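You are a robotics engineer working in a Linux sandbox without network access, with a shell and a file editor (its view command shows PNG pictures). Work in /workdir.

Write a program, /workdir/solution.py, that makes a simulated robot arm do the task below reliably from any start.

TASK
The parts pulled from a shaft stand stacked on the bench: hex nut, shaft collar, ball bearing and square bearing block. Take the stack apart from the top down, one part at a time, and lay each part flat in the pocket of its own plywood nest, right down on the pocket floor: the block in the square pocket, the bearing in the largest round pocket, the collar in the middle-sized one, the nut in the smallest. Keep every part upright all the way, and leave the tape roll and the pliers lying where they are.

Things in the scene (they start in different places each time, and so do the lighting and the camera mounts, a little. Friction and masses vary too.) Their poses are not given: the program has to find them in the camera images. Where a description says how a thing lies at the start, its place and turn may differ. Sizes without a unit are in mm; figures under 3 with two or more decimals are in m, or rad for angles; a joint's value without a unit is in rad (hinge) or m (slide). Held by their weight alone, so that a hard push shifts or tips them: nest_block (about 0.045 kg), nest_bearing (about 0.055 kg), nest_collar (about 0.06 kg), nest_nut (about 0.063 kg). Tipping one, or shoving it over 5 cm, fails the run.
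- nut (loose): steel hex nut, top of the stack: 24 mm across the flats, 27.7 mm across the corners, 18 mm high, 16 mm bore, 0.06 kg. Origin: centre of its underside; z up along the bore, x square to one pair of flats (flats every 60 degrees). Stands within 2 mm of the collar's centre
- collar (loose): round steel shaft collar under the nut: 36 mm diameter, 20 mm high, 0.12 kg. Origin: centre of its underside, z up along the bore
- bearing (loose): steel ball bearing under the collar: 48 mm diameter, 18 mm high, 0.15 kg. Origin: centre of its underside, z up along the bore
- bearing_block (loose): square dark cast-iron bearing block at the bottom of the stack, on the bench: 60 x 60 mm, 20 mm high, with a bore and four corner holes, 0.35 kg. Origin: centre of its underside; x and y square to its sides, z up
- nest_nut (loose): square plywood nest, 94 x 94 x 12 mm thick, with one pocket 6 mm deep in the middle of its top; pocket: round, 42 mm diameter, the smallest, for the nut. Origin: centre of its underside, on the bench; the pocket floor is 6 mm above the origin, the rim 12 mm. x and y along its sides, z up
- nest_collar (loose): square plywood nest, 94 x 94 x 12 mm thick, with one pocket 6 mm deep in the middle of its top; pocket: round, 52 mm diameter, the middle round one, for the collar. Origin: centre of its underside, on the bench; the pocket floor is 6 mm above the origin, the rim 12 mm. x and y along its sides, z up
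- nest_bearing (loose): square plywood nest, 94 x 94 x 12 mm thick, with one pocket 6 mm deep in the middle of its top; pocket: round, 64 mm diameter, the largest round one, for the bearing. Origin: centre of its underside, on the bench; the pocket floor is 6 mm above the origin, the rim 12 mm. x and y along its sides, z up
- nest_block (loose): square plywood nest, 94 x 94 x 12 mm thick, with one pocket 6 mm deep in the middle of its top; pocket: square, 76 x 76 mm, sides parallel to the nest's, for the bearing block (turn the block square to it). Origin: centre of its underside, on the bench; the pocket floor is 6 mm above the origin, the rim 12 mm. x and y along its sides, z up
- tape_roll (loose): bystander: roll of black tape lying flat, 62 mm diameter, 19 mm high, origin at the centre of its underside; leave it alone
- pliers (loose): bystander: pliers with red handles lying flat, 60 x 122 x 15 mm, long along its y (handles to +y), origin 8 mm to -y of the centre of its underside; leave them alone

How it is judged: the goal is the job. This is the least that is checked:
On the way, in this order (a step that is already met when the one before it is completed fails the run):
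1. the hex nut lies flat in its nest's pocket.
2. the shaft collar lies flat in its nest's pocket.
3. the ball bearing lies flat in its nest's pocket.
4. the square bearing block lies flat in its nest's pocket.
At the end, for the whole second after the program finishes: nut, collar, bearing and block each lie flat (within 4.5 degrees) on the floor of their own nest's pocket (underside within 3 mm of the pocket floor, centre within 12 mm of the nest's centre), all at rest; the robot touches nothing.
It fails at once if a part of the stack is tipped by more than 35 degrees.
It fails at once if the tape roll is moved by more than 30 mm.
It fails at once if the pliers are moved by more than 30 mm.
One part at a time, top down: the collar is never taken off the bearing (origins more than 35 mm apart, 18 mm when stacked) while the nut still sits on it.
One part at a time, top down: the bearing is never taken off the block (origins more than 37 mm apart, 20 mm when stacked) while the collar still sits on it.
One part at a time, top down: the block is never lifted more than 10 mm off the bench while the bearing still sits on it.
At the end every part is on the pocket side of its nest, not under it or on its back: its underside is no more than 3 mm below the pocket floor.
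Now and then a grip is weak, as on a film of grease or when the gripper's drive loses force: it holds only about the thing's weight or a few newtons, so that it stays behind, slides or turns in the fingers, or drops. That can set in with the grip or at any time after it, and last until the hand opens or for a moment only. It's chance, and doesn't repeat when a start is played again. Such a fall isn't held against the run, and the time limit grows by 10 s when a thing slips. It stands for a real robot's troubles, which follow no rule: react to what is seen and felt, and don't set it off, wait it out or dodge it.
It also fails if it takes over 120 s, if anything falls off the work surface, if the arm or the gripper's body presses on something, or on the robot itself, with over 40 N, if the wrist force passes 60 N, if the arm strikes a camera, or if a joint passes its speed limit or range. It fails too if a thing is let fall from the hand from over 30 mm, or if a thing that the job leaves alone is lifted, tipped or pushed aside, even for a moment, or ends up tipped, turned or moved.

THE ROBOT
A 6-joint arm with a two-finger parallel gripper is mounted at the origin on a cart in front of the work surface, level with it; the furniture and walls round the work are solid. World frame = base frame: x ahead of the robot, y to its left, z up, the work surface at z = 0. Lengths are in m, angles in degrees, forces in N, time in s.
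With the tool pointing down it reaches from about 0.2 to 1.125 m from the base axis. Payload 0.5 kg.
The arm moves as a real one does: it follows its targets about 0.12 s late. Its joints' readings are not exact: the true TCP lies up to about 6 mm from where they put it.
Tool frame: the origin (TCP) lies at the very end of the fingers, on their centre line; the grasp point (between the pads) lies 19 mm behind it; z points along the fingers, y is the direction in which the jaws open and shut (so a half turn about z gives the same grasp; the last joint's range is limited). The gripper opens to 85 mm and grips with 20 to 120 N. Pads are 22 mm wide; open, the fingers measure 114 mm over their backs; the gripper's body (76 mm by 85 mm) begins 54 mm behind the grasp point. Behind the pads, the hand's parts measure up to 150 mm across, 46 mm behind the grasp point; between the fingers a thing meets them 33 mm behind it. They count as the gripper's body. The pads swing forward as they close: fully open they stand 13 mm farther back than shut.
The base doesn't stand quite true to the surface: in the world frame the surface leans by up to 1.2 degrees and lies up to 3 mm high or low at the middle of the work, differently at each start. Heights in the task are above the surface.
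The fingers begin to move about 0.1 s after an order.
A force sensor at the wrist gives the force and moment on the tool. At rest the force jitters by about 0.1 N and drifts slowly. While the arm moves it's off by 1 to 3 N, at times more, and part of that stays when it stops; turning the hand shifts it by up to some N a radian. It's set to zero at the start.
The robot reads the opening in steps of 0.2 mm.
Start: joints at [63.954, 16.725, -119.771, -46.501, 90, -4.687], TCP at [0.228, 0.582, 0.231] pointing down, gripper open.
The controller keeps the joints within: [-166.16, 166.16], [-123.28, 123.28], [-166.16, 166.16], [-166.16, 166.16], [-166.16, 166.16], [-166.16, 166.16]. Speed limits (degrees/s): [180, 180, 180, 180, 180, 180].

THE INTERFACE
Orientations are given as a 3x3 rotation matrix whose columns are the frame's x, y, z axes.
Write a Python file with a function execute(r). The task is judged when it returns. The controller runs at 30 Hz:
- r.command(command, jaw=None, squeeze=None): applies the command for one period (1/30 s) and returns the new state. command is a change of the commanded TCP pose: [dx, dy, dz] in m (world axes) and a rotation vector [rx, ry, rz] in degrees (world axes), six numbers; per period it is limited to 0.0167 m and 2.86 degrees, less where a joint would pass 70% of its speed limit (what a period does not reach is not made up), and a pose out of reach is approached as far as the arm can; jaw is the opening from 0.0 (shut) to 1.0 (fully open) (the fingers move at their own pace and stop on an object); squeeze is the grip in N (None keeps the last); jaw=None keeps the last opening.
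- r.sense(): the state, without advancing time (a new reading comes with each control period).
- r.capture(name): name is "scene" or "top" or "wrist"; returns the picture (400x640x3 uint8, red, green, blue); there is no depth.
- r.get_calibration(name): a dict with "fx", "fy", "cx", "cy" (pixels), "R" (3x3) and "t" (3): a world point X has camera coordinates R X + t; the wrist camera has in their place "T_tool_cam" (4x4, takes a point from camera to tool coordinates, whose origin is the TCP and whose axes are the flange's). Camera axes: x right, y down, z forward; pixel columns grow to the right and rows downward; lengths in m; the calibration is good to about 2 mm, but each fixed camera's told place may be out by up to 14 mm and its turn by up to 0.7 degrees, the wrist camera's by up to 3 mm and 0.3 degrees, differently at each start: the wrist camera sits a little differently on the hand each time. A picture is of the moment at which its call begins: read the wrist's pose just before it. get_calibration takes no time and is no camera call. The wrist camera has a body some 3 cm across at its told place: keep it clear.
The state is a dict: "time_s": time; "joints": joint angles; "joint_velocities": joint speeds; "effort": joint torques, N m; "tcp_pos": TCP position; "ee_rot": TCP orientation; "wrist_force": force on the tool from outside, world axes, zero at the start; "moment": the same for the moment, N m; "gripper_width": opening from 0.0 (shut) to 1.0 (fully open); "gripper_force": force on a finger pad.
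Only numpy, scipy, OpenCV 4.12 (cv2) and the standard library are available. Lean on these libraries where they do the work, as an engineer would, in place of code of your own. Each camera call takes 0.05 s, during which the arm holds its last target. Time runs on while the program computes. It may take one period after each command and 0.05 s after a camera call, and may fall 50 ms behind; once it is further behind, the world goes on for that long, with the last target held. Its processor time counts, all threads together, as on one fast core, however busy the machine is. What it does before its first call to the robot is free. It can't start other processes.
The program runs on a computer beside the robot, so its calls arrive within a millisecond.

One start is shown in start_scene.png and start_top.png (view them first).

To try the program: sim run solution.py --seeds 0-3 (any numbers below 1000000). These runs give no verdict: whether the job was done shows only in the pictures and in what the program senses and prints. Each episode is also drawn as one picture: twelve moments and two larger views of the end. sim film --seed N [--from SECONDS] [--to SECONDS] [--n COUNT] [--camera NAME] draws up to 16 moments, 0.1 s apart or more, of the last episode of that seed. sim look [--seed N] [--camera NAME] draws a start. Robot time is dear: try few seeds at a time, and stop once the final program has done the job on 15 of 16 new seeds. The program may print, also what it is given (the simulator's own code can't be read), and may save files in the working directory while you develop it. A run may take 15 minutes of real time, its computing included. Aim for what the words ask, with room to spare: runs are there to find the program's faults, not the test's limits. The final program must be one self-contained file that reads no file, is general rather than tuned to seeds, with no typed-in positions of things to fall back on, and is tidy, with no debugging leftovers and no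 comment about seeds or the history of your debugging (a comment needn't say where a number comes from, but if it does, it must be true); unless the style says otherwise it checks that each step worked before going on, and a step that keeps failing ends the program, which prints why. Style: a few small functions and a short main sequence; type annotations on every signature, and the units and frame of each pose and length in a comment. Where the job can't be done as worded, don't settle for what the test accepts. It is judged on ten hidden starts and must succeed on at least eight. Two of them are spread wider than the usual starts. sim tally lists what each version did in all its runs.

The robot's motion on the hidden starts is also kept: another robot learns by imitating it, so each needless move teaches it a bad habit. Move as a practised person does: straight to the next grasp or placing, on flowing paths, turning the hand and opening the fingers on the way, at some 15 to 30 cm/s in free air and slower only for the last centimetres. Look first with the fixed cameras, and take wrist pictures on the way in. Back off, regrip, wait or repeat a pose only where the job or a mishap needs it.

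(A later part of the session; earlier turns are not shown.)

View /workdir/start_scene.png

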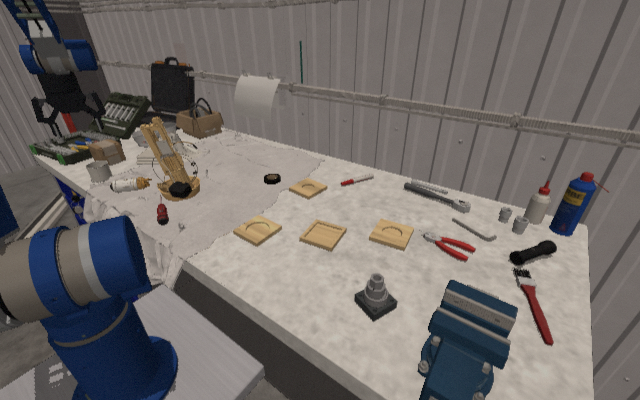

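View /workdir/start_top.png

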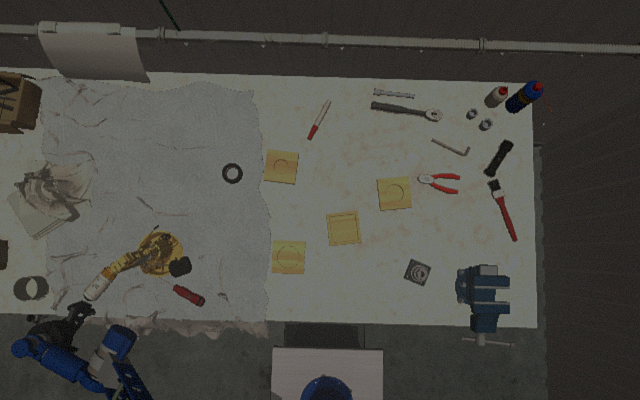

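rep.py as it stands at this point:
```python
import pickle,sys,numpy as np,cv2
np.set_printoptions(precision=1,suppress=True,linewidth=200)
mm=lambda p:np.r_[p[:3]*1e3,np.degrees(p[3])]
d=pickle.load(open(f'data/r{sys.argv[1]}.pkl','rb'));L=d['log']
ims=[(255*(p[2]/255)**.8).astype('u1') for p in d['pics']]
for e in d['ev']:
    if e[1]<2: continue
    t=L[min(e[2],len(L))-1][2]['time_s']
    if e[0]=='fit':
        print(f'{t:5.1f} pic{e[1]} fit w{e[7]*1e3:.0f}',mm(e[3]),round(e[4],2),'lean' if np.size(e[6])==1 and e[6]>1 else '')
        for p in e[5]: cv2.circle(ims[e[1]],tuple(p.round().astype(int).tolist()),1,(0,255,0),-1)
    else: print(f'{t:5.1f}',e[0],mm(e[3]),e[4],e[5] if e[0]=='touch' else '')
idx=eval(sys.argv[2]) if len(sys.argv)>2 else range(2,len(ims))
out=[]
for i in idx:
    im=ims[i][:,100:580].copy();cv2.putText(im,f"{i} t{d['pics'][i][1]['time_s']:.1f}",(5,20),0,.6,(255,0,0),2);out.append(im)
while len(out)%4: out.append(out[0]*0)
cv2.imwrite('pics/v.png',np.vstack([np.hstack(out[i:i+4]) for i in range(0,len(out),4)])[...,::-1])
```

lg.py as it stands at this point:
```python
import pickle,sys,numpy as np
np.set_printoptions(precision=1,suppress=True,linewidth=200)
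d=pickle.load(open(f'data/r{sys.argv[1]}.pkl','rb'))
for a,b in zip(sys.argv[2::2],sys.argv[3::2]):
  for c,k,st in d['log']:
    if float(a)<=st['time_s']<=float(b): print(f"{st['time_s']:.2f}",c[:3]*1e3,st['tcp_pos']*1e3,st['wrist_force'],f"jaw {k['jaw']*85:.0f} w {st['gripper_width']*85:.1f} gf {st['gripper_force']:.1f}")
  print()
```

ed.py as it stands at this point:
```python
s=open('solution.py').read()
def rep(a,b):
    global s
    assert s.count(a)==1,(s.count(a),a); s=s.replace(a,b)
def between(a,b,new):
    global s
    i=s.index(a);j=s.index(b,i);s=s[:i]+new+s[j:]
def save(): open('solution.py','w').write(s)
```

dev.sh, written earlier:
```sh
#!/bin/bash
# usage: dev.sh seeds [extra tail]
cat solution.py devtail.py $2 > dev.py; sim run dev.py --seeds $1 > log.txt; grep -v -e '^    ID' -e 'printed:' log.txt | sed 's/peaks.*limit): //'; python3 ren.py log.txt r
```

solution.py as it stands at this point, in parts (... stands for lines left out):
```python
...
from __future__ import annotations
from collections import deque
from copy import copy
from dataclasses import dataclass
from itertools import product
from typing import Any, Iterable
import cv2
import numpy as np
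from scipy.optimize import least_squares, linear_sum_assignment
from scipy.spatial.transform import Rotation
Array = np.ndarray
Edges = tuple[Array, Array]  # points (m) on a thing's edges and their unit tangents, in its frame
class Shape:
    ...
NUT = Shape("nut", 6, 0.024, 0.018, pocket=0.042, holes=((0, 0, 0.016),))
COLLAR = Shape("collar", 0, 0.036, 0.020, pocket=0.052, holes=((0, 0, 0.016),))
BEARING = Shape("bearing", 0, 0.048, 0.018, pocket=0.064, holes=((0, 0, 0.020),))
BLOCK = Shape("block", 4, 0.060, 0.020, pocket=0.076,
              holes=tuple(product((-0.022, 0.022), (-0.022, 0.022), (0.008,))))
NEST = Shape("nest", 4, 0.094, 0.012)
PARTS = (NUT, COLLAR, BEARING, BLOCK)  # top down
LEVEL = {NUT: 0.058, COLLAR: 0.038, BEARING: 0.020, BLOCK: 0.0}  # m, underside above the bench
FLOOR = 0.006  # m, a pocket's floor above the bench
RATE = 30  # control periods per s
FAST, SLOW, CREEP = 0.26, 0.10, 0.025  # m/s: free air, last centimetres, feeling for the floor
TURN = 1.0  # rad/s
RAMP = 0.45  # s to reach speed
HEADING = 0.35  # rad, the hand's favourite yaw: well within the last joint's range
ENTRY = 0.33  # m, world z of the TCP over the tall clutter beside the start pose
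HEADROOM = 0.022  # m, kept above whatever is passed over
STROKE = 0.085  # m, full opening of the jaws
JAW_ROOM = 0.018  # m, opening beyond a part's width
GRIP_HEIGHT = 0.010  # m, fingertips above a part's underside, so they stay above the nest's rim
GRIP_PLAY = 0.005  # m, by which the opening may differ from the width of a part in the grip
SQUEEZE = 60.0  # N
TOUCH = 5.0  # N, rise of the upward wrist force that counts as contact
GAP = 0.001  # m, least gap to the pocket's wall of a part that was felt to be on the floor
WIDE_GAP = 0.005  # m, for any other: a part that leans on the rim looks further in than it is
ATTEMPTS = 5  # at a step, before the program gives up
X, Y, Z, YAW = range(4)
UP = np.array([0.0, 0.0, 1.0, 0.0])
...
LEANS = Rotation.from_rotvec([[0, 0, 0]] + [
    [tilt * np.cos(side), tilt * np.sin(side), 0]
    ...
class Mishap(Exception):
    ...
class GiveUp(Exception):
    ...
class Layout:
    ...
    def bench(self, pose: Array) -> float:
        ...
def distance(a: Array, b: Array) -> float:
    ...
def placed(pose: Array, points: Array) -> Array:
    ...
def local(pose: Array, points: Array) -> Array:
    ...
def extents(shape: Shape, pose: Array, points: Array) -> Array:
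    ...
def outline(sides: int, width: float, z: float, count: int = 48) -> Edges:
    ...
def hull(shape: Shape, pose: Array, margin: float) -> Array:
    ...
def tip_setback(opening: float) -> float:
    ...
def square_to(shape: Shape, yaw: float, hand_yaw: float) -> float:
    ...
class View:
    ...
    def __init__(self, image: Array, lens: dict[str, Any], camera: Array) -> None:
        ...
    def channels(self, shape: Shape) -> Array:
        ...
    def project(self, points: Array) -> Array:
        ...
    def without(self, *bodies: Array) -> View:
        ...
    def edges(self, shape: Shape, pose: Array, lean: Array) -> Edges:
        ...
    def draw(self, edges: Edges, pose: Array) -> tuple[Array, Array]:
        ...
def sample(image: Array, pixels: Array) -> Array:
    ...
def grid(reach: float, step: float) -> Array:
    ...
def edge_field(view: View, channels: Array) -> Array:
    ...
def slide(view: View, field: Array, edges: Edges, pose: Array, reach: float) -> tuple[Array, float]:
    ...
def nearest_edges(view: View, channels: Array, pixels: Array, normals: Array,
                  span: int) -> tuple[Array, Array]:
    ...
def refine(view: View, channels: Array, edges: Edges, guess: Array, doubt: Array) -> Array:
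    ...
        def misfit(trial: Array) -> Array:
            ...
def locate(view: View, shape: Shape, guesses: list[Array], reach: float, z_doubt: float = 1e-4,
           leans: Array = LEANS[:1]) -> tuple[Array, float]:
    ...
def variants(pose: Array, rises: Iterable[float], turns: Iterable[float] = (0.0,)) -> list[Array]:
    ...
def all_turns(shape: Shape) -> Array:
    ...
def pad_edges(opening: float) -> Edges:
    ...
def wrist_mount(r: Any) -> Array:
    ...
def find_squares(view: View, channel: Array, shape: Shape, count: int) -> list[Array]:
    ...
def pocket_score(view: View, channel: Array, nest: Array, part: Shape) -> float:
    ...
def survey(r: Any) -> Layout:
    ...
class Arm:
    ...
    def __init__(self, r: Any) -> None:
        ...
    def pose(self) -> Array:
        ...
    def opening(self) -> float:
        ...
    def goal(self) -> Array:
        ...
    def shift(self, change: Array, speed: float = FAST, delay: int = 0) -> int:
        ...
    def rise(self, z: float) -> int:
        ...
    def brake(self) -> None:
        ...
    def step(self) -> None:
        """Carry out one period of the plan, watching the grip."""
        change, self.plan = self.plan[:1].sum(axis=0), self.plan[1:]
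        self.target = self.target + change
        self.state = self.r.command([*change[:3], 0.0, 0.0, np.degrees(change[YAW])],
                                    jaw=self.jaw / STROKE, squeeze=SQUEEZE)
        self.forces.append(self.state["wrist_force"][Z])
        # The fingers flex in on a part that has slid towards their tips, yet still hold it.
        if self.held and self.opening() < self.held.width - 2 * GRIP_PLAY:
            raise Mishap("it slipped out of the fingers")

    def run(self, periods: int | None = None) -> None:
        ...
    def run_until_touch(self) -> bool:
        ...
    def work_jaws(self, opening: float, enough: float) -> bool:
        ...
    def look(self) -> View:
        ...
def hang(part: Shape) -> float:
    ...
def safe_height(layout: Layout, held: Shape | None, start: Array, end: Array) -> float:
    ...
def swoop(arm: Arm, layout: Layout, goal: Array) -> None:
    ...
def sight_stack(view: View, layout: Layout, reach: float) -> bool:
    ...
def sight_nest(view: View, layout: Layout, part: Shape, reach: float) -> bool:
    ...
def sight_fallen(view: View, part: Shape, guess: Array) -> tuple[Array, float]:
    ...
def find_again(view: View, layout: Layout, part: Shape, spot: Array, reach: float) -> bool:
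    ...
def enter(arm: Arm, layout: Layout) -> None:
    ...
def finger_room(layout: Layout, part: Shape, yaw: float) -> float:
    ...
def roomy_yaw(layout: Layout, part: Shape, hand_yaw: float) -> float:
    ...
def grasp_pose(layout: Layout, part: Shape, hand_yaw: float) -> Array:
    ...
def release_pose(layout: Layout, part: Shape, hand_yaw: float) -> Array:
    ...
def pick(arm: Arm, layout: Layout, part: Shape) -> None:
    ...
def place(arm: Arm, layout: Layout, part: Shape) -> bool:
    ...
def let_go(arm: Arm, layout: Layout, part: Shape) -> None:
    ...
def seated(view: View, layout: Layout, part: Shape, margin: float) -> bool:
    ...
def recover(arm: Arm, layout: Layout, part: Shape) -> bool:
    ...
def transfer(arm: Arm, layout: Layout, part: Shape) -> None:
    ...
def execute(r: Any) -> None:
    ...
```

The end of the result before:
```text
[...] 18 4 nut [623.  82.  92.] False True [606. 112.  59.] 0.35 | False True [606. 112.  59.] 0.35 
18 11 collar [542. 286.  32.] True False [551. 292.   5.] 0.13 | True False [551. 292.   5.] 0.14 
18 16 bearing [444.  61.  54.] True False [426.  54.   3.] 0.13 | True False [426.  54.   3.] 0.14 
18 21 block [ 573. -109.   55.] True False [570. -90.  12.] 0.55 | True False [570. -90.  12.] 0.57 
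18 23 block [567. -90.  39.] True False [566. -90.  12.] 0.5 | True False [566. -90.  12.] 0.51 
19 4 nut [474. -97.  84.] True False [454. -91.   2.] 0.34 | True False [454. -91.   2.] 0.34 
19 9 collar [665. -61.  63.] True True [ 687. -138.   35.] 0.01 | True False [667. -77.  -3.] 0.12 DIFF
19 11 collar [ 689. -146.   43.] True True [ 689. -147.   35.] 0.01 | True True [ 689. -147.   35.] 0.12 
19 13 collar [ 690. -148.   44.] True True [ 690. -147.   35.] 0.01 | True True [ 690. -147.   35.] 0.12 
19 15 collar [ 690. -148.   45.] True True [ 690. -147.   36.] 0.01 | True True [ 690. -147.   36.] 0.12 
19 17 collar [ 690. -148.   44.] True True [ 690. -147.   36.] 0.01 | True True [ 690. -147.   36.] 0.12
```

```bash
cd /workdir && ./dev.sh 19-20 droptail.py
```

```text
seed 19: ran (43.17 s, 3.03 s of it while the program computed)
  {'wrist_N': 38.57, 'joint_speed': 0.33}
    nut: it slipped out of the fingers
       at t 7.4 [474.4 -96.6  84.2  14.6]
    collar: it slipped out of the fingers
       at t 15.85 [664.8 -61.1  62.7  27.8]
    bearing: it slipped out of the fingers
       at t 25.93 [ 508.6 -268.5   51.7   42.7]
    block: it slipped out of the fingers
       at t 36.17 [455.4 159.2  25.6  14.7]
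    All four parts lie in their pockets.
seed 20: ran (10.32 s, 1.23 s of it while the program computed)
  {'wrist_N': 4.64, 'joint_speed': 0.18}
    nut: it slipped out of the fingers
       at t 6.33 [575.5 -32.7  93.5  29.4]
    Stopped: the nut is not to be seen upright near where it was lost.
seed 19 drawn, picture: /workdir/pics/film_69_19.png
seed 20 drawn, picture: /workdir/pics/film_69_20.png
2 run
```

```bash
cd /workdir && python3 rep.py 20 | tail -14; cp pics/v.png pics/v2.png; python3 rep.py 19 "range(-8,0)"| tail -40; python3 - <<'E'
import pickle,numpy as np
d=pickle.load(open('data/r19.pkl','rb'))
F=[(np.linalg.norm(s['wrist_force']),s['time_s']) for c,k,s in d['log']]
print([(round(f,1),round(t,2)) for f,t in F if f>10])
E
```

View /workdir/pics/v2.png

```text
  3.9 pic2 fit w60 [552.8 -78.3   0.9   4.7] 0.77 
  3.9 pic2 fit w24 [553.  -78.4  58.9  57.5] 0.69 
  4.8 pic3 fit w60 [553.1 -78.3   0.4   4.5] 0.72 
  4.8 pic3 fit w24 [553.2 -78.2  58.4  59.5] 0.71 
  5.3 touch [553.5 -77.4  69.5  29.4] False None
  6.3 recover [575.5 -32.7  93.5  29.4] nut 
  7.1 pic4 fit w24 [572.3 -54.4  58.4  98.5] 0.26 
  7.1 pic4 fit w24 [586.7 -18.4  24.8  29.8] 0.26 
  7.1 pic4 fit w24 [586.9 -18.3  25.5  29.9] 0.26 
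  7.1 pic4 fit w24 [589.3 -16.7  33.6  30. ] 0.3 lean
  8.5 pic5 fit w24 [557.  -75.9  58.4  76.4] 0.49 
  8.5 pic5 fit w24 [559.8  46.8   7.   27.5] 0.35 
  8.5 pic5 fit w24 [559.   47.4   2.9  29.1] 0.35 
  8.5 pic5 fit w24 [558.5  47.3   3.1  20.6] 0.34 lean
 17.5 pic10 fit w36 [667.2 -77.2  -4.5  -0. ] 0.88 
 17.5 pic10 fit w36 [667.2 -77.2  -4.5  -0. ] 0.88 lean
 18.3 touch [666.3 -77.3   3.8  42.7] False None
 20.3 pic11 fit w94 [621.9 176.9  -1.7  -2.1] 0.65 
 21.3 touch [621.  177.5  12.6  42.7] True collar
 21.9 pic12 fit w94 [621.7 176.8  -0.1  -2.2] 0.61 
 21.9 pic12 fit w36 [621.8 177.6   5.9 132.7] 0.87 
 23.7 pic13 fit w60 [ 679.2 -152.8   -3.5  -24.7] 0.73 
 23.7 pic13 fit w48 [ 679.2 -152.    16.2  -24.7] 0.82 
 24.3 touch [ 678.7 -151.8   23.3   42.7] False None
 25.9 recover [ 508.6 -268.5   51.7   42.7] bearing 
 26.6 pic14 fit w48 [ 649.2 -182.    16.2  -24.7] 0.0 
 26.6 pic14 fit w48 [ 560.2 -263.7   -4.6   -0. ] 0.82 
 26.6 pic14 fit w48 [ 560.2 -263.7   -4.6   -0. ] 0.82 
 26.6 pic14 fit w48 [ 560.2 -263.7   -4.6   -0. ] 0.82 lean
 26.6 pic14 fit w94 [ 481.3 -284.6   -7.3    4.4] 0.79 
 27.6 pic15 fit w48 [ 560.3 -264.    -6.5    0. ] 0.82 
 27.6 pic15 fit w48 [ 560.3 -264.    -6.5    0. ] 0.82 lean
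 28.3 touch [ 558.8 -263.1   -0.2   27.7] False None
 29.7 pic16 fit w94 [ 481.  -284.4   -6.3    4.4] 0.6 
 30.7 touch [ 479.8 -284.     5.8   27.7] True bearing
 31.2 pic17 fit w94 [ 481.2 -284.    -5.3    4.4] 0.48 
 31.2 pic17 fit w48 [ 479.7 -284.3    0.7  117.7] 0.83 
 32.6 pic18 fit w60 [ 679.6 -152.1   -3.6  -24.7] 0.89 
 32.6 pic18 fit w60 [ 679.6 -152.    -3.6  -24.7] 0.89 
 33.3 touch [ 678.2 -151.8    0.5   65.3] False None
 35.8 pic19 fit w94 [454.3 159.6  -2.   14.9] 0.43 
 36.2 recover [455.4 159.2  25.6  14.7] block 
 37.0 pic20 fit w60 [ 649.6 -182.    -3.6  -24.7] 0.0 
 37.0 pic20 fit w60 [468.5 157.6   7.3  14.7] 0.71 
 37.0 pic20 fit w60 [468.5 157.6   7.1  14.7] 0.71 
 37.0 pic20 fit w60 [468.5 157.5   8.7  14.8] 0.84 lean
 37.0 pic20 fit w94 [457.2 159.9  -2.1  14.2] 0.94 
 38.4 pic21 fit w60 [467.6 157.4   3.9  15.1] 0.69 
 38.4 pic21 fit w60 [468.4 157.3   7.1  14.7] 0.82 lean
 39.4 touch [466.6 157.8  10.9  14.7] False None
 40.2 pic22 fit w94 [456.5 159.7  -1.4  14.6] 0.42 
 41.1 touch [455.9 159.9  11.3  14.6] True block
 41.6 pic23 fit w94 [457.2 159.5  -0.6  14.9] 0.49 
 41.6 pic23 fit w60 [457.4 160.2   5.6 104.4] 0.71 
[(np.float64(41.9), 36.2), (np.float64(43.3), 36.23), (np.float64(46.8), 36.27), (np.float64(15.1), 36.3), (np.float64(10.5), 39.63), (np.float64(10.9), 41.15), (np.float64(10.6), 41.18)]
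```

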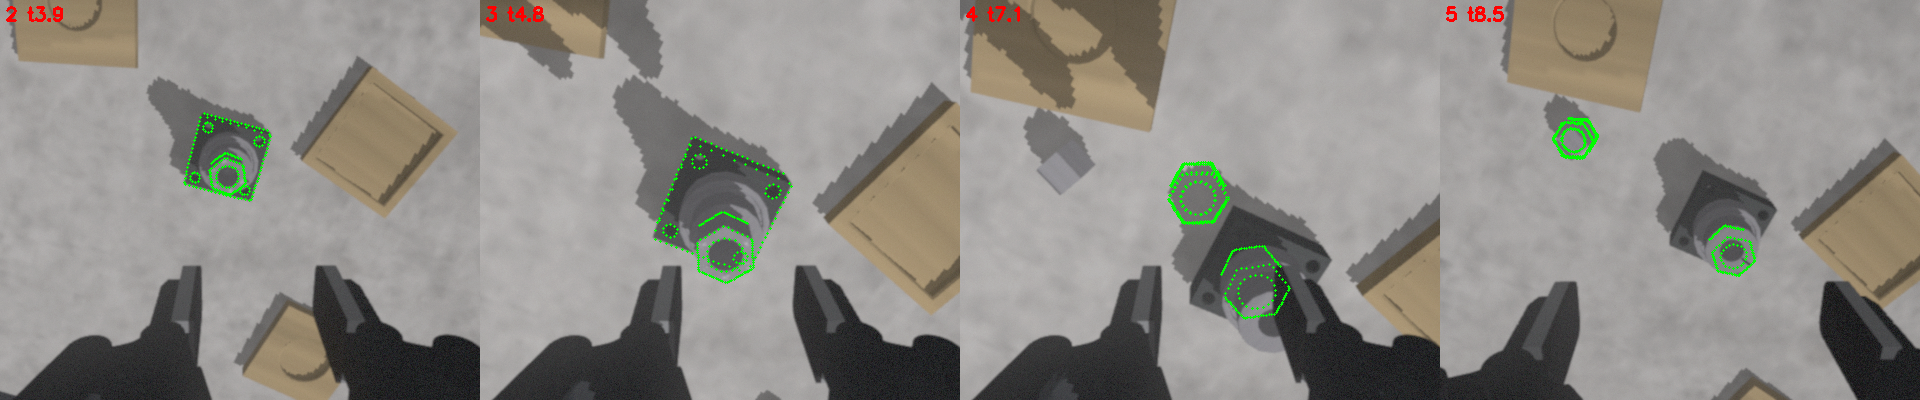

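```bash
cd /workdir && python3 lg.py 19 35.6 36.6
```

```text
35.62 [-2.4  3.3 -0.6] [470.6 136.8  49.6] [-0.8  0.2 -3.6] jaw 0 w 58.0 gf 66.7
35.65 [-1.8  2.5 -0.9] [467.  141.9  49.5] [ 0.3  0.7 -3. ] jaw 0 w 58.0 gf 66.7
35.68 [-1.3  1.7 -1.3] [463.8 146.2  49.3] [-0.4  0.8 -4. ] jaw 0 w 58.0 gf 66.7
35.72 [-0.8  1.1 -1.6] [461.4 149.9  49.4] [-0.1  0.1 -4.1] jaw 0 w 58.0 gf 66.7
35.75 [-0.4  0.6 -2. ] [459.7 152.8  49.6] [ 0.1  0.6 -4.1] jaw 0 w 58.0 gf 66.7
35.78 [-0.2  0.2 -2.3] [458.8 155.1  49.8] [-0.1  0.8 -3.4] jaw 0 w 58.0 gf 66.7
35.82 [-0.   0.  -2.5] [458.3 156.8  49.4] [ 0.3  0.1 -3.4] jaw 0 w 58.0 gf 66.7
35.90 [-0.   0.  -2.7] [457.6 158.6  45.6] [ 0.3  0.5 -3. ] jaw 62 w 58.0 gf 66.7
35.93 [-0.1  0.1 -2.7] [457.2 158.7  43.7] [-0.1 -0.1 -2.7] jaw 62 w 58.0 gf 66.7
35.97 [-0.2  0.2 -2.7] [457.  158.7  41.7] [ 0.6  0.4 -3. ] jaw 62 w 58.0 gf 66.7
36.00 [-0.3  0.3 -2.6] [457.  158.7  39.4] [ 0.6 -0.2 -0.6] jaw 0 w 61.1 gf 0.0
36.03 [-0.3  0.3 -2.4] [457.2 158.7  36.9] [0.6 0.  0.7] jaw 0 w 61.9 gf 0.0
36.07 [-0.3  0.3 -2.1] [457.1 158.8  34.2] [ 0.4  0.6 -0.2] jaw 0 w 62.0 gf 0.0
36.10 [-0.3  0.3 -1.8] [456.6 159.   31.2] [-0.1  0.5 -1.3] jaw 0 w 58.4 gf 0.0
36.13 [-0.2  0.2 -1.6] [456.  159.1  28.3] [-0.2 -0.  -0.8] jaw 0 w 53.8 gf 0.0
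36.17 [-0.1  0.1 -1.3] [455.4 159.2  25.6] [ 0.2 -0.1 -0.7] jaw 0 w 48.9 gf 0.0
36.20 [-0.   0.   3.5] [455.5 159.3  24.1] [-11.7  -3.   40.1] jaw 78 w 44.1 gf 23.4
36.23 [0.  0.  3.8] [456.9 160.2  24.8] [-11.3  -1.2  41.8] jaw 78 w 39.2 gf 26.3
36.27 [ 0.  -0.   0.9] [457.1 161.6  25.4] [-10.2   2.2  45.6] jaw 78 w 34.2 gf 28.3
36.30 [ 0.  -0.   1.7] [457.1 160.9  25.4] [ 3.  -2.7 14.6] jaw 78 w 37.7 gf 8.3
36.33 [ 0.1 -0.   2.6] [455.6 160.5  24.9] [ 2.3 -0.1  5.8] jaw 78 w 42.5 gf 3.1
36.37 [ 0.1 -0.   3.5] [453.8 160.   24.3] [ 0.2 -0.3 -1.3] jaw 78 w 47.5 gf 0.1
36.40 [ 0.1 -0.   4.3] [452.7 159.8  24.7] [-0.1  0.2 -1.6] jaw 78 w 52.3 gf 0.0
36.43 [ 0.1 -0.   4.9] [452.1 159.7  26.4] [ 0.3  0.8 -1.1] jaw 78 w 57.2 gf 0.0
36.47 [ 0.1 -0.   5.2] [451.8 159.6  29.1] [ 0.8  0.  -0.5] jaw 78 w 62.0 gf 0.0
36.50 [ 0.1 -0.   5.3] [451.6 159.5  32.7] [ 0.4 -0.3 -1.3] jaw 78 w 66.9 gf 0.0
36.53 [ 0.1 -0.   5.2] [451.4 159.5  37. ] [-0.1  0.4 -1.4] jaw 78 w 71.4 gf 0.0
36.57 [ 0.1 -0.   4.9] [451.1 159.4  41.7] [-0.5  0.1 -0.6] jaw 78 w 75.9 gf 0.0
36.60 [ 0.1 -0.   4.3] [450.8 159.3  46.5] [-0.1 -0.1  0.5] jaw 78 w 77.8 gf 0.0
```

```bash
cd /workdir && python3 - <<'E'
import pickle,numpy as np,glob
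np.set_printoptions(precision=1,suppress=True,linewidth=220)
# every carry: trace of pad force and width where the force falls below 30 N without the test's own jaw order
for n in range(0,21):
    d=pickle.load(open(f'data/r{n}.pkl','rb'));L=d['log']
    gf=np.array([s['gripper_force'] for c,k,s in L]);w=np.array([s['gripper_width']*85 for c,k,s in L]);j=np.array([k['jaw'] for c,k,s in L]);z=np.array([s['tcp_pos'][2]*1e3 for c,k,s in L])
    i=8
    while i<len(L)-12:
        if (j[i-8:i+1]==0).all() and gf[i-1]>=30 and gf[i]<30:
            print(n,f"t{L[i][2]['time_s']:.2f}\n  gf",gf[i-3:i+12],'\n  w ',w[i-3:i+12],'\n  z ',z[i-3:i+12]);i+=10
        i+=1
E
```

```text
2 t6.08
  gf [60.  60.  50.6 16.1  5.7  4.8 61.6 58.7 58.7 58.8 58.8 58.8 58.8 58.8 58.8] 
  w  [21.6 21.6 22.  23.3 23.6 23.6 20.8 20.6 20.6 20.6 20.6 20.6 20.6 20.6 20.6] 
  z  [89.4 89.3 89.7 89.9 89.7 88.8 86.9 84.4 81.5 78.1 74.5 70.8 67.1 63.3 59.6]
2 t18.30
  gf [61.  61.  61.1 19.1  5.7  4.3  2.5  0.   0.   0.   0.   0.   0.   0.   0. ] 
  w  [45.2 45.2 45.2 46.7 47.3 47.3 47.3 46.4 41.4 36.3 30.9 25.6 29.2 33.9 38.9] 
  z  [27.2 27.2 27.2 27.  28.2 30.7 34.1 38.  42.  45.7 48.9 51.4 53.4 55.2 57.1]
5 t13.62
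  gf [59.7 59.7 32.2 27.6 27.1 26.6 26.4 26.3 26.3 26.3 26.3 26.3 26.3 26.3 26.3] 
  w  [33.  33.  34.1 34.4 34.4 34.4 34.4 34.4 34.4 34.4 34.4 34.4 34.4 34.4 34.4] 
  z  [67.9 67.9 67.9 67.9 67.9 67.9 67.9 67.8 67.8 67.8 67.8 67.8 67.7 67.5 67.6]
5 t38.73
  gf [27.1 33.1 30.1 22.7 21.2 32.1 36.7 65.2 64.7 64.7 64.6 64.6 25.9 17.1 13.6] 
  w  [45.8 40.8 35.6 30.5 25.5 20.5 15.3 12.2 11.9 11.9 11.7 11.7 15.3 20.2 25. ] 
  z  [10.5 11.2 11.7 12.  12.2 12.5 12.9 13.1 13.1 13.1 13.1 13.1 12.9 12.9 12.7]
8 t28.67
  gf [61.6 61.6 33.4 12.4  8.4  6.4  2.5  0.   0.   0.   0.   0.   0.   0.   0. ] 
  w  [45.  45.  46.1 47.  47.2 47.2 47.2 43.3 38.1 33.  27.7 22.3 25.9 30.6 35.6] 
  z  [ 4.4  4.4  4.3  4.2  5.6  8.4 12.6 17.7 23.2 28.8 34.1 39.  43.3 47.3 51.2]
10 t20.08
  gf [59.6 59.6 50.8 15.5  9.   7.5 62.5 59.6 59.5 59.6 59.6 59.6 59.6 59.6 59.6] 
  w  [33.  33.  33.4 34.8 35.2 35.2 32.2 32.  32.  32.  32.  32.  32.  32.  32. ] 
  z  [65.8 63.8 61.2 58.1 54.8 51.5 48.1 44.8 41.6 38.7 35.9 33.4 31.2 29.2 27.7]
14 t6.24
  gf [60.3 60.5 35.6 29.  25.3 24.1 23.9 23.8 23.8 23.8 23.8 23.8 23.8 23.8 23.8] 
  w  [22.  22.  22.8 23.  23.1 23.1 23.1 23.1 23.1 23.1 23.1 23.1 23.1 23.1 23.1] 
  z  [61.5 61.5 61.5 62.1 63.9 66.5 69.4 72.3 75.  77.3 79.  80.2 81.3 82.8 84.5]
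15 t11.79
  gf [59.6 59.6 32.1 11.3  6.3 62.5 59.6 59.5 59.6 59.6 59.6 59.6 59.6 59.6 59.6] 
  w  [33.  33.  34.1 35.2 35.3 32.3 32.2 32.2 32.2 32.2 32.2 32.2 32.2 32.2 32.2] 
  z  [68.9 69.  69.  68.8 68.3 67.5 66.3 64.7 62.6 56.5 54.5 52.6 50.3 47.6 44.3]
17 t5.25
  gf [60.6 60.8 60.4 17.7  4.8  1.7  0.   0.   0.   0.   0.   0.   0.   0.   0. ] 
  w  [21.3 21.3 21.3 23.1 23.6 23.8 23.1 18.6 13.1  7.8  2.5  0.3  3.8  8.6 13.4] 
  z  [69.7 69.7 69.7 70.1 71.7 74.2 77.  79.7 82.4 84.6 86.3 87.6 88.5 89.4 90.1]
17 t7.62
  gf [60.3 60.3 60.4 19.3  5.7  2.2  1.3  0.   0.   0.   0.   0.   0.   0.   0. ] 
  w  [21.6 21.6 21.6 23.1 23.6 23.8 23.8 23.6 19.4 14.1  8.8  3.3  0.3  0.   3.6] 
  z  [68.2 68.2 68.2 68.1 68.7 70.5 73.1 76.1 79.  81.7 84.  85.8 87.  88.  89.1]
18 t37.96
  gf [65.1 65.1 53.9 19.9 14.1 11.9  9.5  5.5  0.   0.   0.   0.   0.   0.   0. ] 
  w  [58.  58.  58.4 59.2 59.4 59.4 59.4 59.4 56.4 51.4 46.4 41.3 36.1 30.8 34.4] 
  z  [16.  16.  15.9 15.5 15.8 17.5 20.6 24.7 29.6 34.4 39.  43.  46.2 48.5 50. ]
```

```bash
cd /workdir && python3 - <<'E'
from ed import *
rep('''        self.target = self.target + change
        self.state = self.r.command(''','''        self.target, pad_force = self.target + change, self.state["gripper_force"]
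        self.state = self.r.command(''')
rep('''        # The fingers flex in on a part that has slid towards their tips, yet still hold it.
        if self.held and self.opening() < self.held.width - 2 * GRIP_PLAY:
''','''        untouched = max(pad_force, self.state["gripper_force"]) < 0.1  # N, twice in a row
        # The fingers flex in on a part that has slid towards their tips, yet still hold it.
        if self.held and (untouched or self.opening() < self.held.width - 2 * GRIP_PLAY):
''')
save()
E
diff v12.py solution.py; awk 'length>101' solution.py; md5sum solution.py; cat ends.py
sim run solution.py --seeds 116-123 | sed 's/peaks.*limit): //' | grep -v printed: | tee final1.txt; python3 ends.py final1.txt
```

View /workdir/pics/v.png

```text
50c50
< FAST, SLOW, CREEP = 0.26, 0.10, 0.025 # m/s: free air, last centimetres, feeling for the floor
---
> FAST, SLOW, CREEP = 0.26, 0.10, 0.025  # m/s: free air, last centimetres, feeling for the floor
160,161c160,161
<         # In linear light blur does not shift an edge. The bench is made white, so that neither
<         # it nor the shadows on it have any yellowness.
---
>         # In linear light blur does not shift an edge. The bench, which has the most blue in it,
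>         # is made white, so that neither it nor the shadows on it have any yellowness.
163c163,164
<         bench = np.median(light[::8, ::8].reshape(-1, 3), axis=0)
---
>         colours = light[::8, ::8].reshape(-1, 3)
>         bench = np.median(colours[colours[:, 2] >= np.quantile(colours[:, 2], 0.6)], axis=0)
435c436
<         self.target = self.target + change
---
>         self.target, pad_force = self.target + change, self.state["gripper_force"]
438a440
>         untouched = max(pad_force, self.state["gripper_force"]) < 0.1  # N, twice in a row
440c442
<         if self.held and self.opening() < self.held.width - 2 * GRIP_PLAY:
---
>         if self.held and (untouched or self.opening() < self.held.width - 2 * GRIP_PLAY):
530c532
<     turns, least = (np.linspace(-0.3, 0.3, 7), 0.5) if reach > 0.025 else ((0.0,), 0.28)
---
>     turns, least = (np.linspace(-0.3, 0.3, 7), 0.38) if reach > 0.025 else ((0.0,), 0.28)
550c552
<     last, distinct = layout.parts[part], 0.6
---
>     last, score, least = layout.parts[part], 0.0, 0.6
553,560c555,566
<         left_behind = distance(spot, last) < 0.015 and distance(pose, last) < 0.008
<         if score > (0.35 if left_behind and part is not BLOCK else distinct):
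<             layout.parts[part] = pose
<             return True
<     view = view.without(*(hull(other, layout.parts[other], 0.0) for other in layout.stack - {part}))
<     guesses = variants(np.r_[spot[:2], layout.bench(spot), 0], (-0.004, 0.008, 0.02), all_turns(part))
<     pose, score = sight_fallen(view, part, locate(view, part, guesses, reach, 0.006)[0])
<     if score > distinct:
---
>         if part is not BLOCK and distance(spot, last) < 0.015 and distance(pose, last) < 0.008:
>             least = 0.35  # lost right there, so most likely left behind
>     if score < 0.72:  # up to here the part below can pass for it
>         view = view.without(*(hull(other, at, 0.0) for other, at in layout.parts.items()
>                               if other is not part and distance(at, spot) < 0.2))
>         on_bench = np.r_[spot[:2], layout.bench(spot), 0]
>         guesses = variants(on_bench, (-0.004, 0.008, 0.02), all_turns(part))
>         fallen, rival = sight_fallen(view, part, locate(view, part, guesses, reach, 0.006)[0])
>         if rival > max(score, 0.6):
>             pose, score = fallen, rival
>             layout.stack.discard(part)
>     if score > least:
562,563c568
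<         layout.stack.discard(part)
<     return score > distinct
---
>     return score > least
634,636c639,643
<     arm.work_jaws(0.0, part.width - GRIP_PLAY)
<     if abs(arm.opening() - part.width) > GRIP_PLAY:
<         raise Mishap(f"the jaws closed to {arm.opening() * 1000:.0f} mm")
---
>     if arm.work_jaws(0.0, part.width - GRIP_PLAY):
>         layout.stack.discard(part)
>         raise Mishap("the jaws closed on nothing")
>     if arm.opening() > part.width + GRIP_PLAY:
>         raise Mishap(f"the jaws stopped at {arm.opening() * 1000:.0f} mm")
154f27947d4ced4fee7763b340fc846f  solution.py
import re,sys,cv2,numpy as np
P=re.findall(r'seed (\d+) drawn, picture: (\S+)',open(sys.argv[1]).read());ims=[]
for s,p in P:
    im=cv2.imread(p)[675:];a=cv2.resize(im[100:420,140:520],(380,320));b=cv2.resize(im[140:340,730:1100],(592,320),interpolation=cv2.INTER_CUBIC)
    x=np.hstack([a,b]);cv2.putText(x,s,(5,25),0,.8,(0,0,255),2);ims.append(x)
if len(ims)%2: ims.append(ims[0]*0)
cv2.imwrite('pics/v.png',np.vstack([np.hstack(ims[i:i+2]) for i in range(0,len(ims),2)]))
seed 116: ran (32.02 s, 0.31 s of it while the program computed)
  {'wrist_N': 11.66, 'joint_speed': 0.26}
    All four parts lie in their pockets.
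seed 117: ran (26.81 s, 0.29 s of it while the program computed)
  {'wrist_N': 17.77, 'joint_speed': 0.27}
    All four parts lie in their pockets.
seed 118: ran (29.34 s, 0.29 s of it while the program computed)
  {'wrist_N': 12.57, 'joint_speed': 0.28}
    All four parts lie in their pockets.
seed 119: ran (27.22 s, 0.3 s of it while the program computed)
  {'wrist_N': 12.99, 'joint_speed': 0.26}
    All four parts lie in their pockets.
seed 120: ran (28.85 s, 0.33 s of it while the program computed)
  {'wrist_N': 12.78, 'joint_speed': 0.18}
    All four parts lie in their pockets.
seed 121: ran (27.91 s, 0.29 s of it while the program computed)
  {'wrist_N': 14.97, 'joint_speed': 0.4}
    All four parts lie in their pockets.
seed 122: ran (29.42 s, 0.4 s of it while the program computed)
  {'wrist_N': 12.12, 'joint_speed': 0.41}
    block: it slipped out of the fingers
    All four parts lie in their pockets.
seed 123: ran (30.73 s, 0.72 s of it while the program computed)
  {'wrist_N': 11.54, 'joint_speed': 0.29}
    nut: it slipped out of the fingers
    All four parts lie in their pockets.
seed 116 drawn, picture: /workdir/pics/film_77_116.png
seed 117 drawn, picture: /workdir/pics/film_77_117.png
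seed 118 drawn, picture: /workdir/pics/film_77_118.png
seed 119 drawn, picture: /workdir/pics/film_77_119.png
seed 120 drawn, picture: /workdir/pics/film_77_120.png
seed 121 drawn, picture: /workdir/pics/film_77_121.png
seed 122 drawn, picture: /workdir/pics/film_77_122.png
seed 123 drawn, picture: /workdir/pics/film_77_123.png
8 run
```

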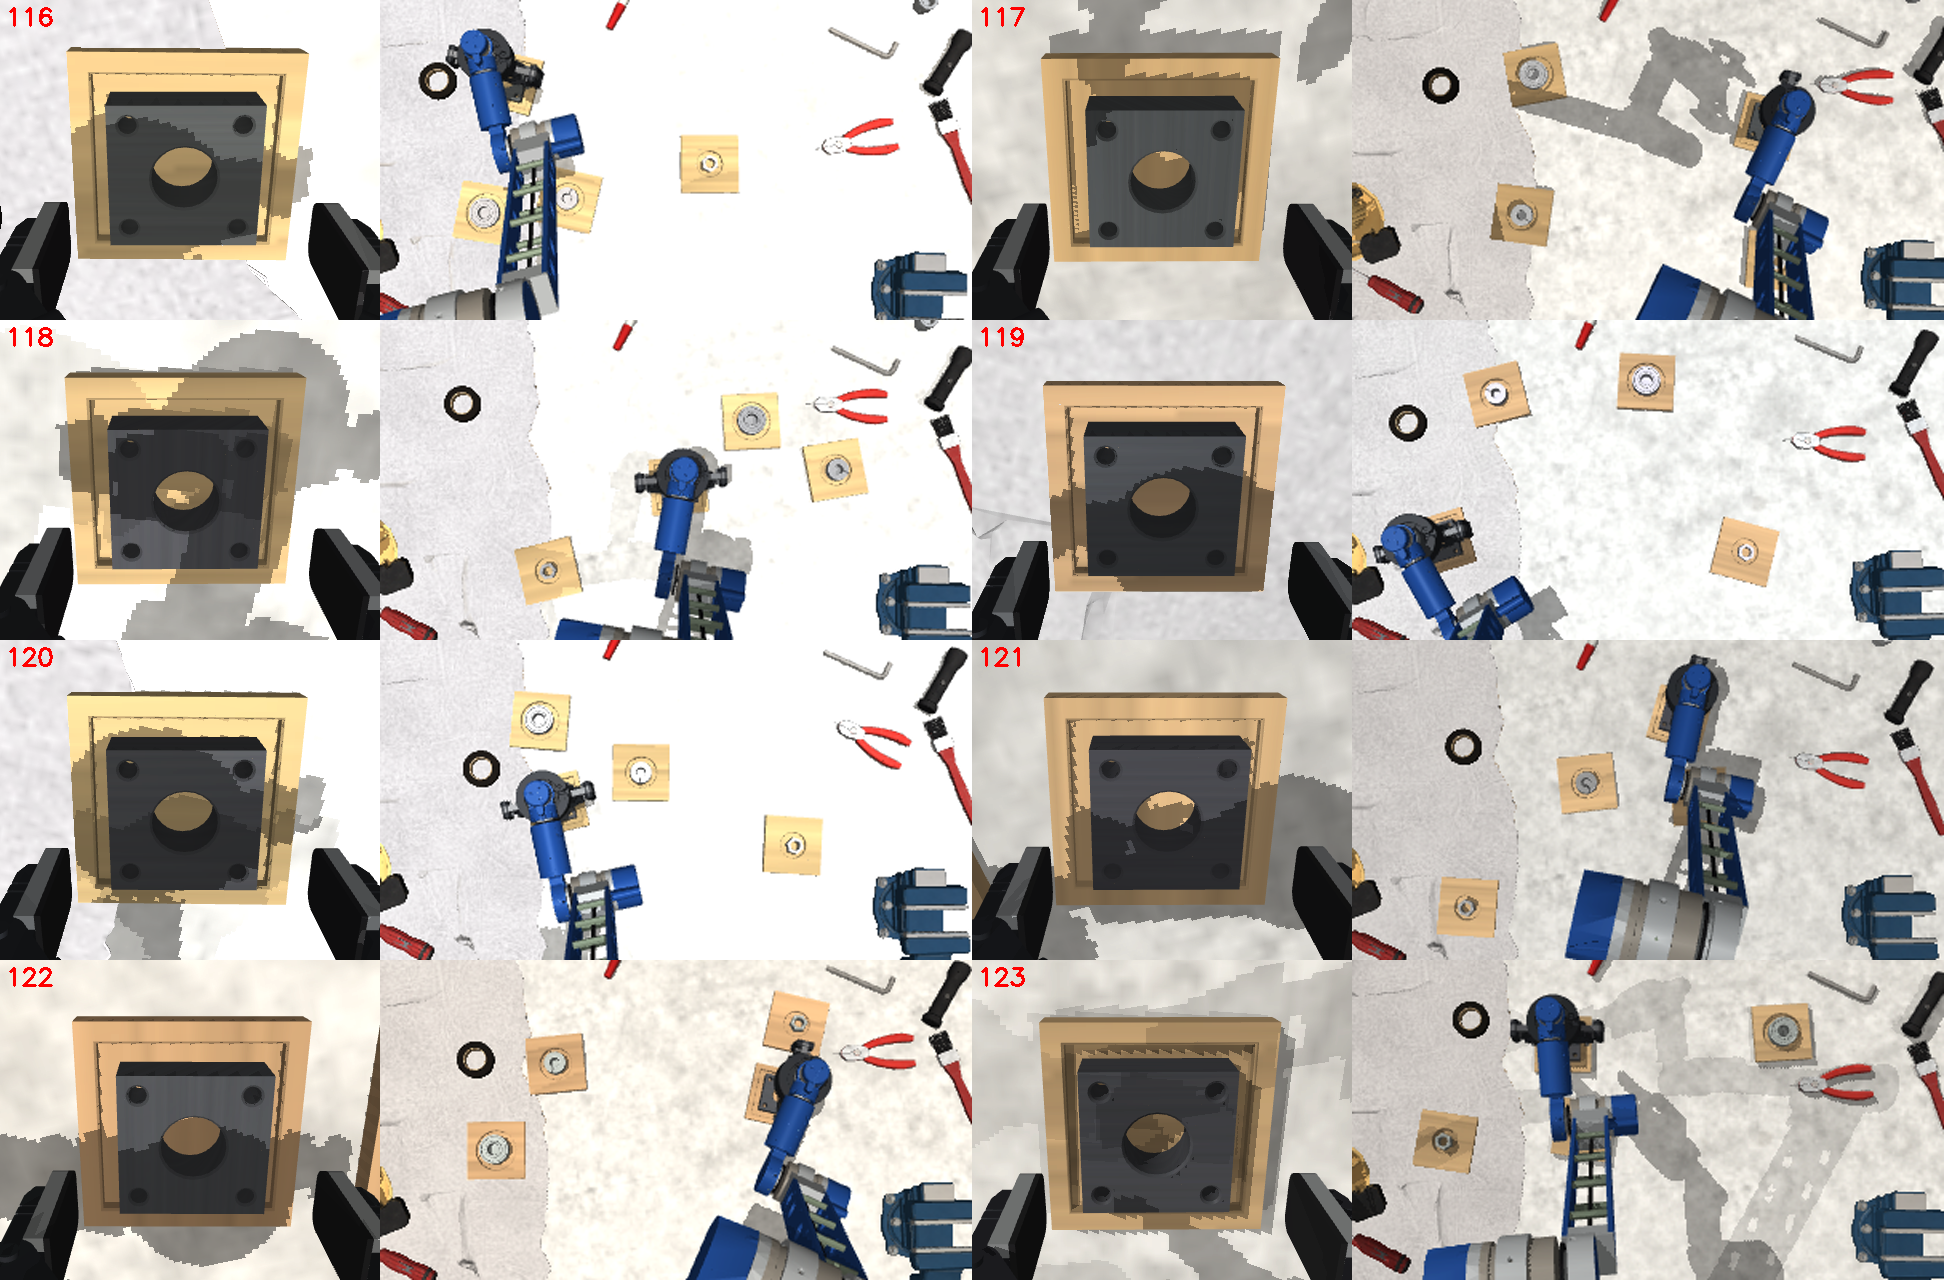

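```bash
cd /workdir && sim run solution.py --seeds 124-131 | sed 's/peaks.*limit): //' | grep -v printed: | tee final2.txt; python3 ends.py final2.txt; sim tally | tail -5; md5sum solution.py; wc -l solution.py
```

View /workdir/pics/v.png

```text
seed 124: ran (27.07 s, 0.36 s of it while the program computed)
  {'wrist_N': 13.54, 'joint_speed': 0.31}
    All four parts lie in their pockets.
seed 125: ran (31.9 s, 0.28 s of it while the program computed)
  {'wrist_N': 12.9, 'joint_speed': 0.28}
    nut: it slipped out of the fingers
    All four parts lie in their pockets.
seed 126: ran (27.47 s, 0.29 s of it while the program computed)
  {'wrist_N': 13.29, 'joint_speed': 0.25}
    All four parts lie in their pockets.
seed 127: ran (25.88 s, 0.3 s of it while the program computed)
  {'wrist_N': 13.83, 'joint_speed': 0.31}
    All four parts lie in their pockets.
seed 128: ran (29.22 s, 0.27 s of it while the program computed)
  {'wrist_N': 16.88, 'joint_speed': 0.31}
    All four parts lie in their pockets.
seed 129: ran (26.73 s, 0.38 s of it while the program computed)
  {'wrist_N': 11.79, 'joint_speed': 0.19}
    All four parts lie in their pockets.
seed 130: ran (25.81 s, 0.26 s of it while the program computed)
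  {'wrist_N': 15.23, 'joint_speed': 0.43}
    All four parts lie in their pockets.
seed 131: ran (28.63 s, 0.32 s of it while the program computed)
  {'wrist_N': 11.5, 'joint_speed': 0.25}
    All four parts lie in their pockets.
seed 124 drawn, picture: /workdir/pics/film_85_124.png
seed 125 drawn, picture: /workdir/pics/film_85_125.png
seed 126 drawn, picture: /workdir/pics/film_85_126.png
seed 127 drawn, picture: /workdir/pics/film_85_127.png
seed 128 drawn, picture: /workdir/pics/film_85_128.png
seed 129 drawn, picture: /workdir/pics/film_85_129.png
seed 130 drawn, picture: /workdir/pics/film_85_130.png
seed 131 drawn, picture: /workdir/pics/film_85_131.png
8 run
version 12, solution.py: 16 runs, on seeds 100-115; peak wrist force 18 N, highest fall 0 mm, largest shift of a thing to be left alone 0 mm
version 13, dev.py: 2 runs, on seeds 17-18; peak wrist force 13 N, highest fall 31 mm, largest shift of a thing to be left alone 0 mm
version 14, dev.py: 2 runs, on seeds 18-19; peak wrist force 13 N, highest fall 43 mm, largest shift of a thing to be left alone 0 mm
version 15, dev.py: 2 runs, on seeds 19-20; peak wrist force 39 N, highest fall 36 mm, largest shift of a thing to be left alone 0 mm
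version 16, solution.py as it stands: 16 runs, on seeds 116-131; peak wrist force 18 N, highest fall 0 mm, largest shift of a thing to be left alone 0 mm
154f27947d4ced4fee7763b340fc846f  solution.py
742 solution.py
```

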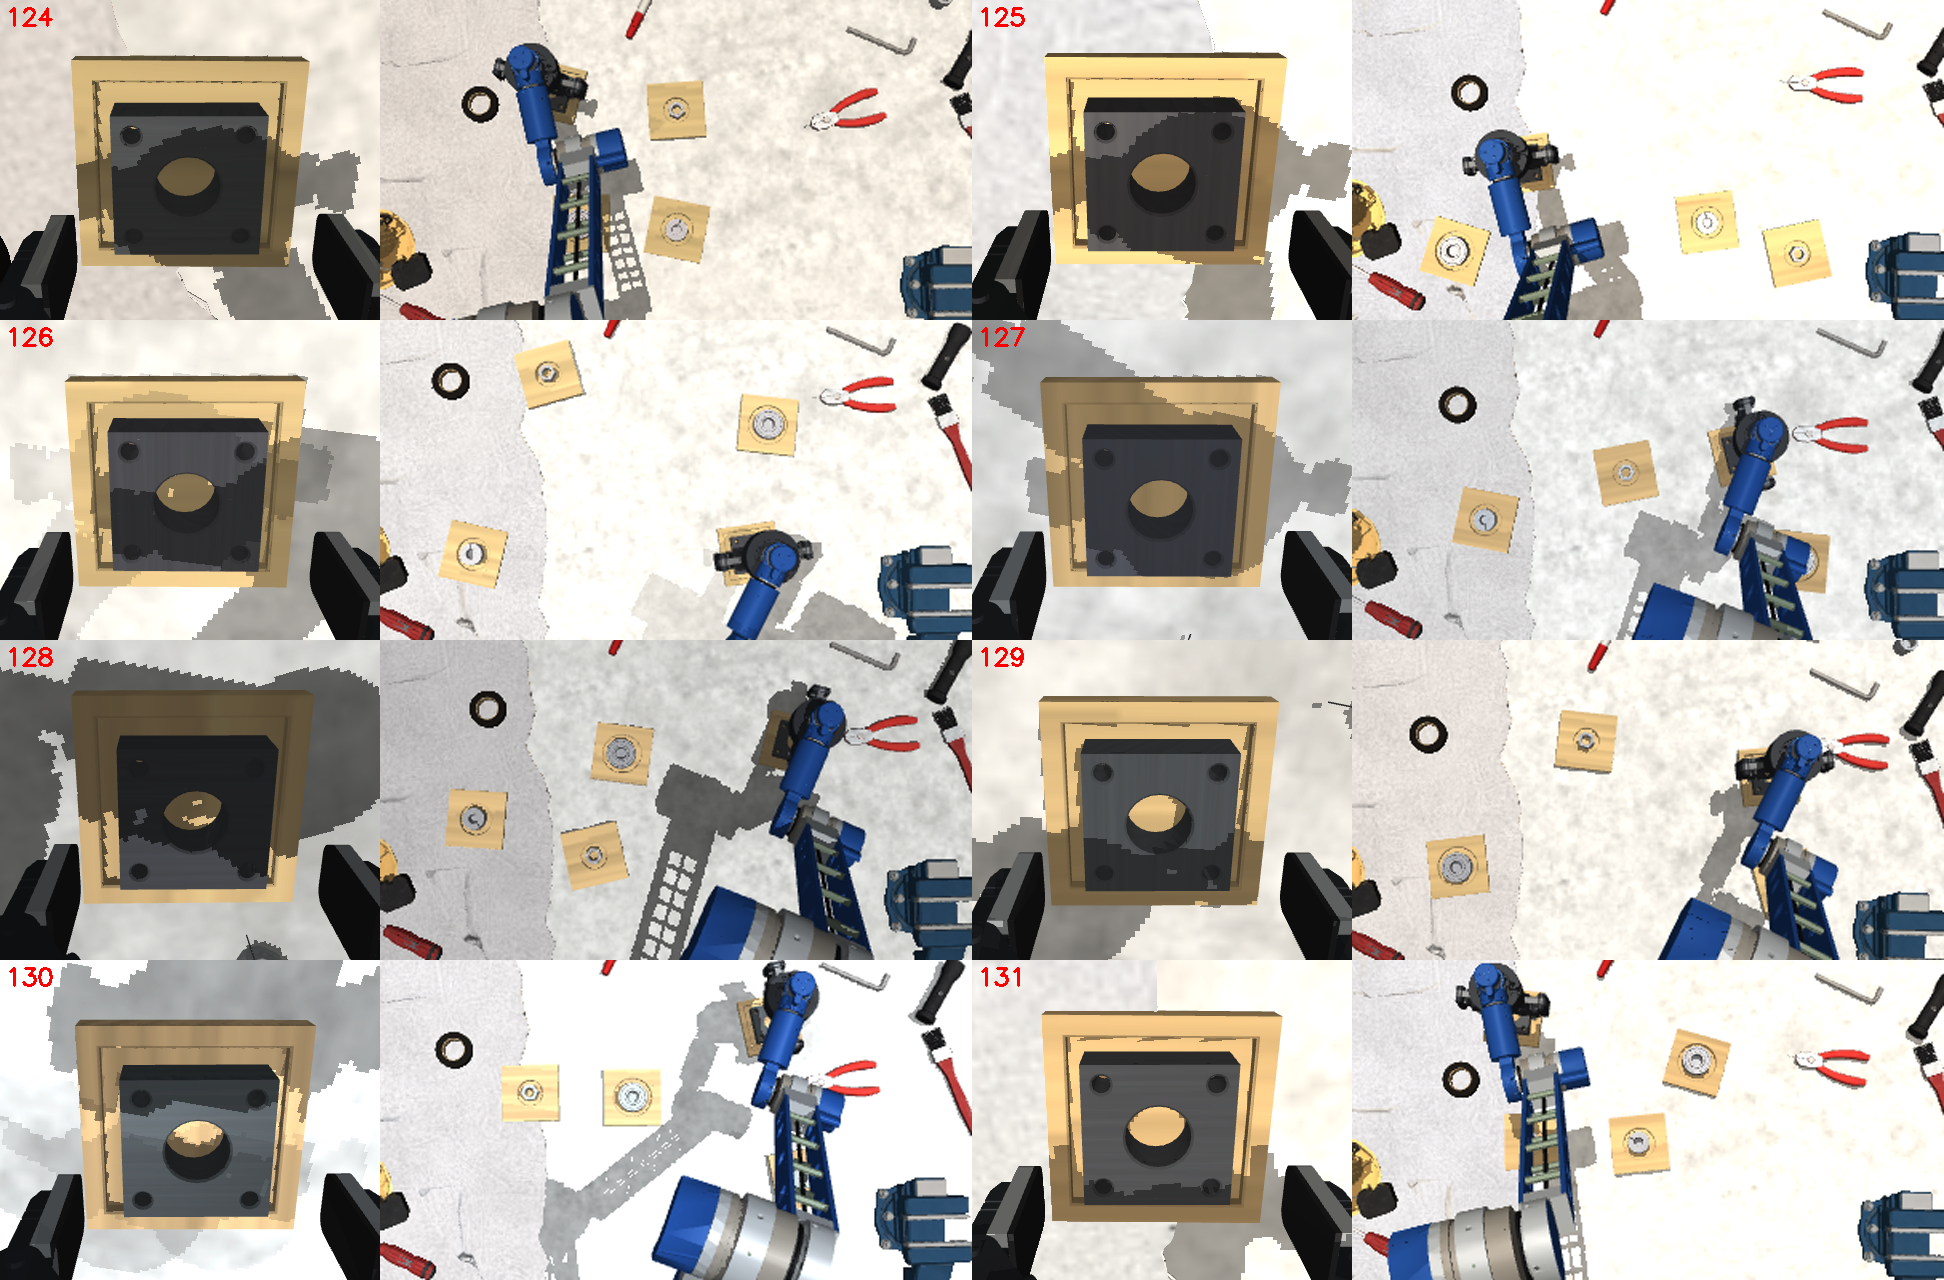

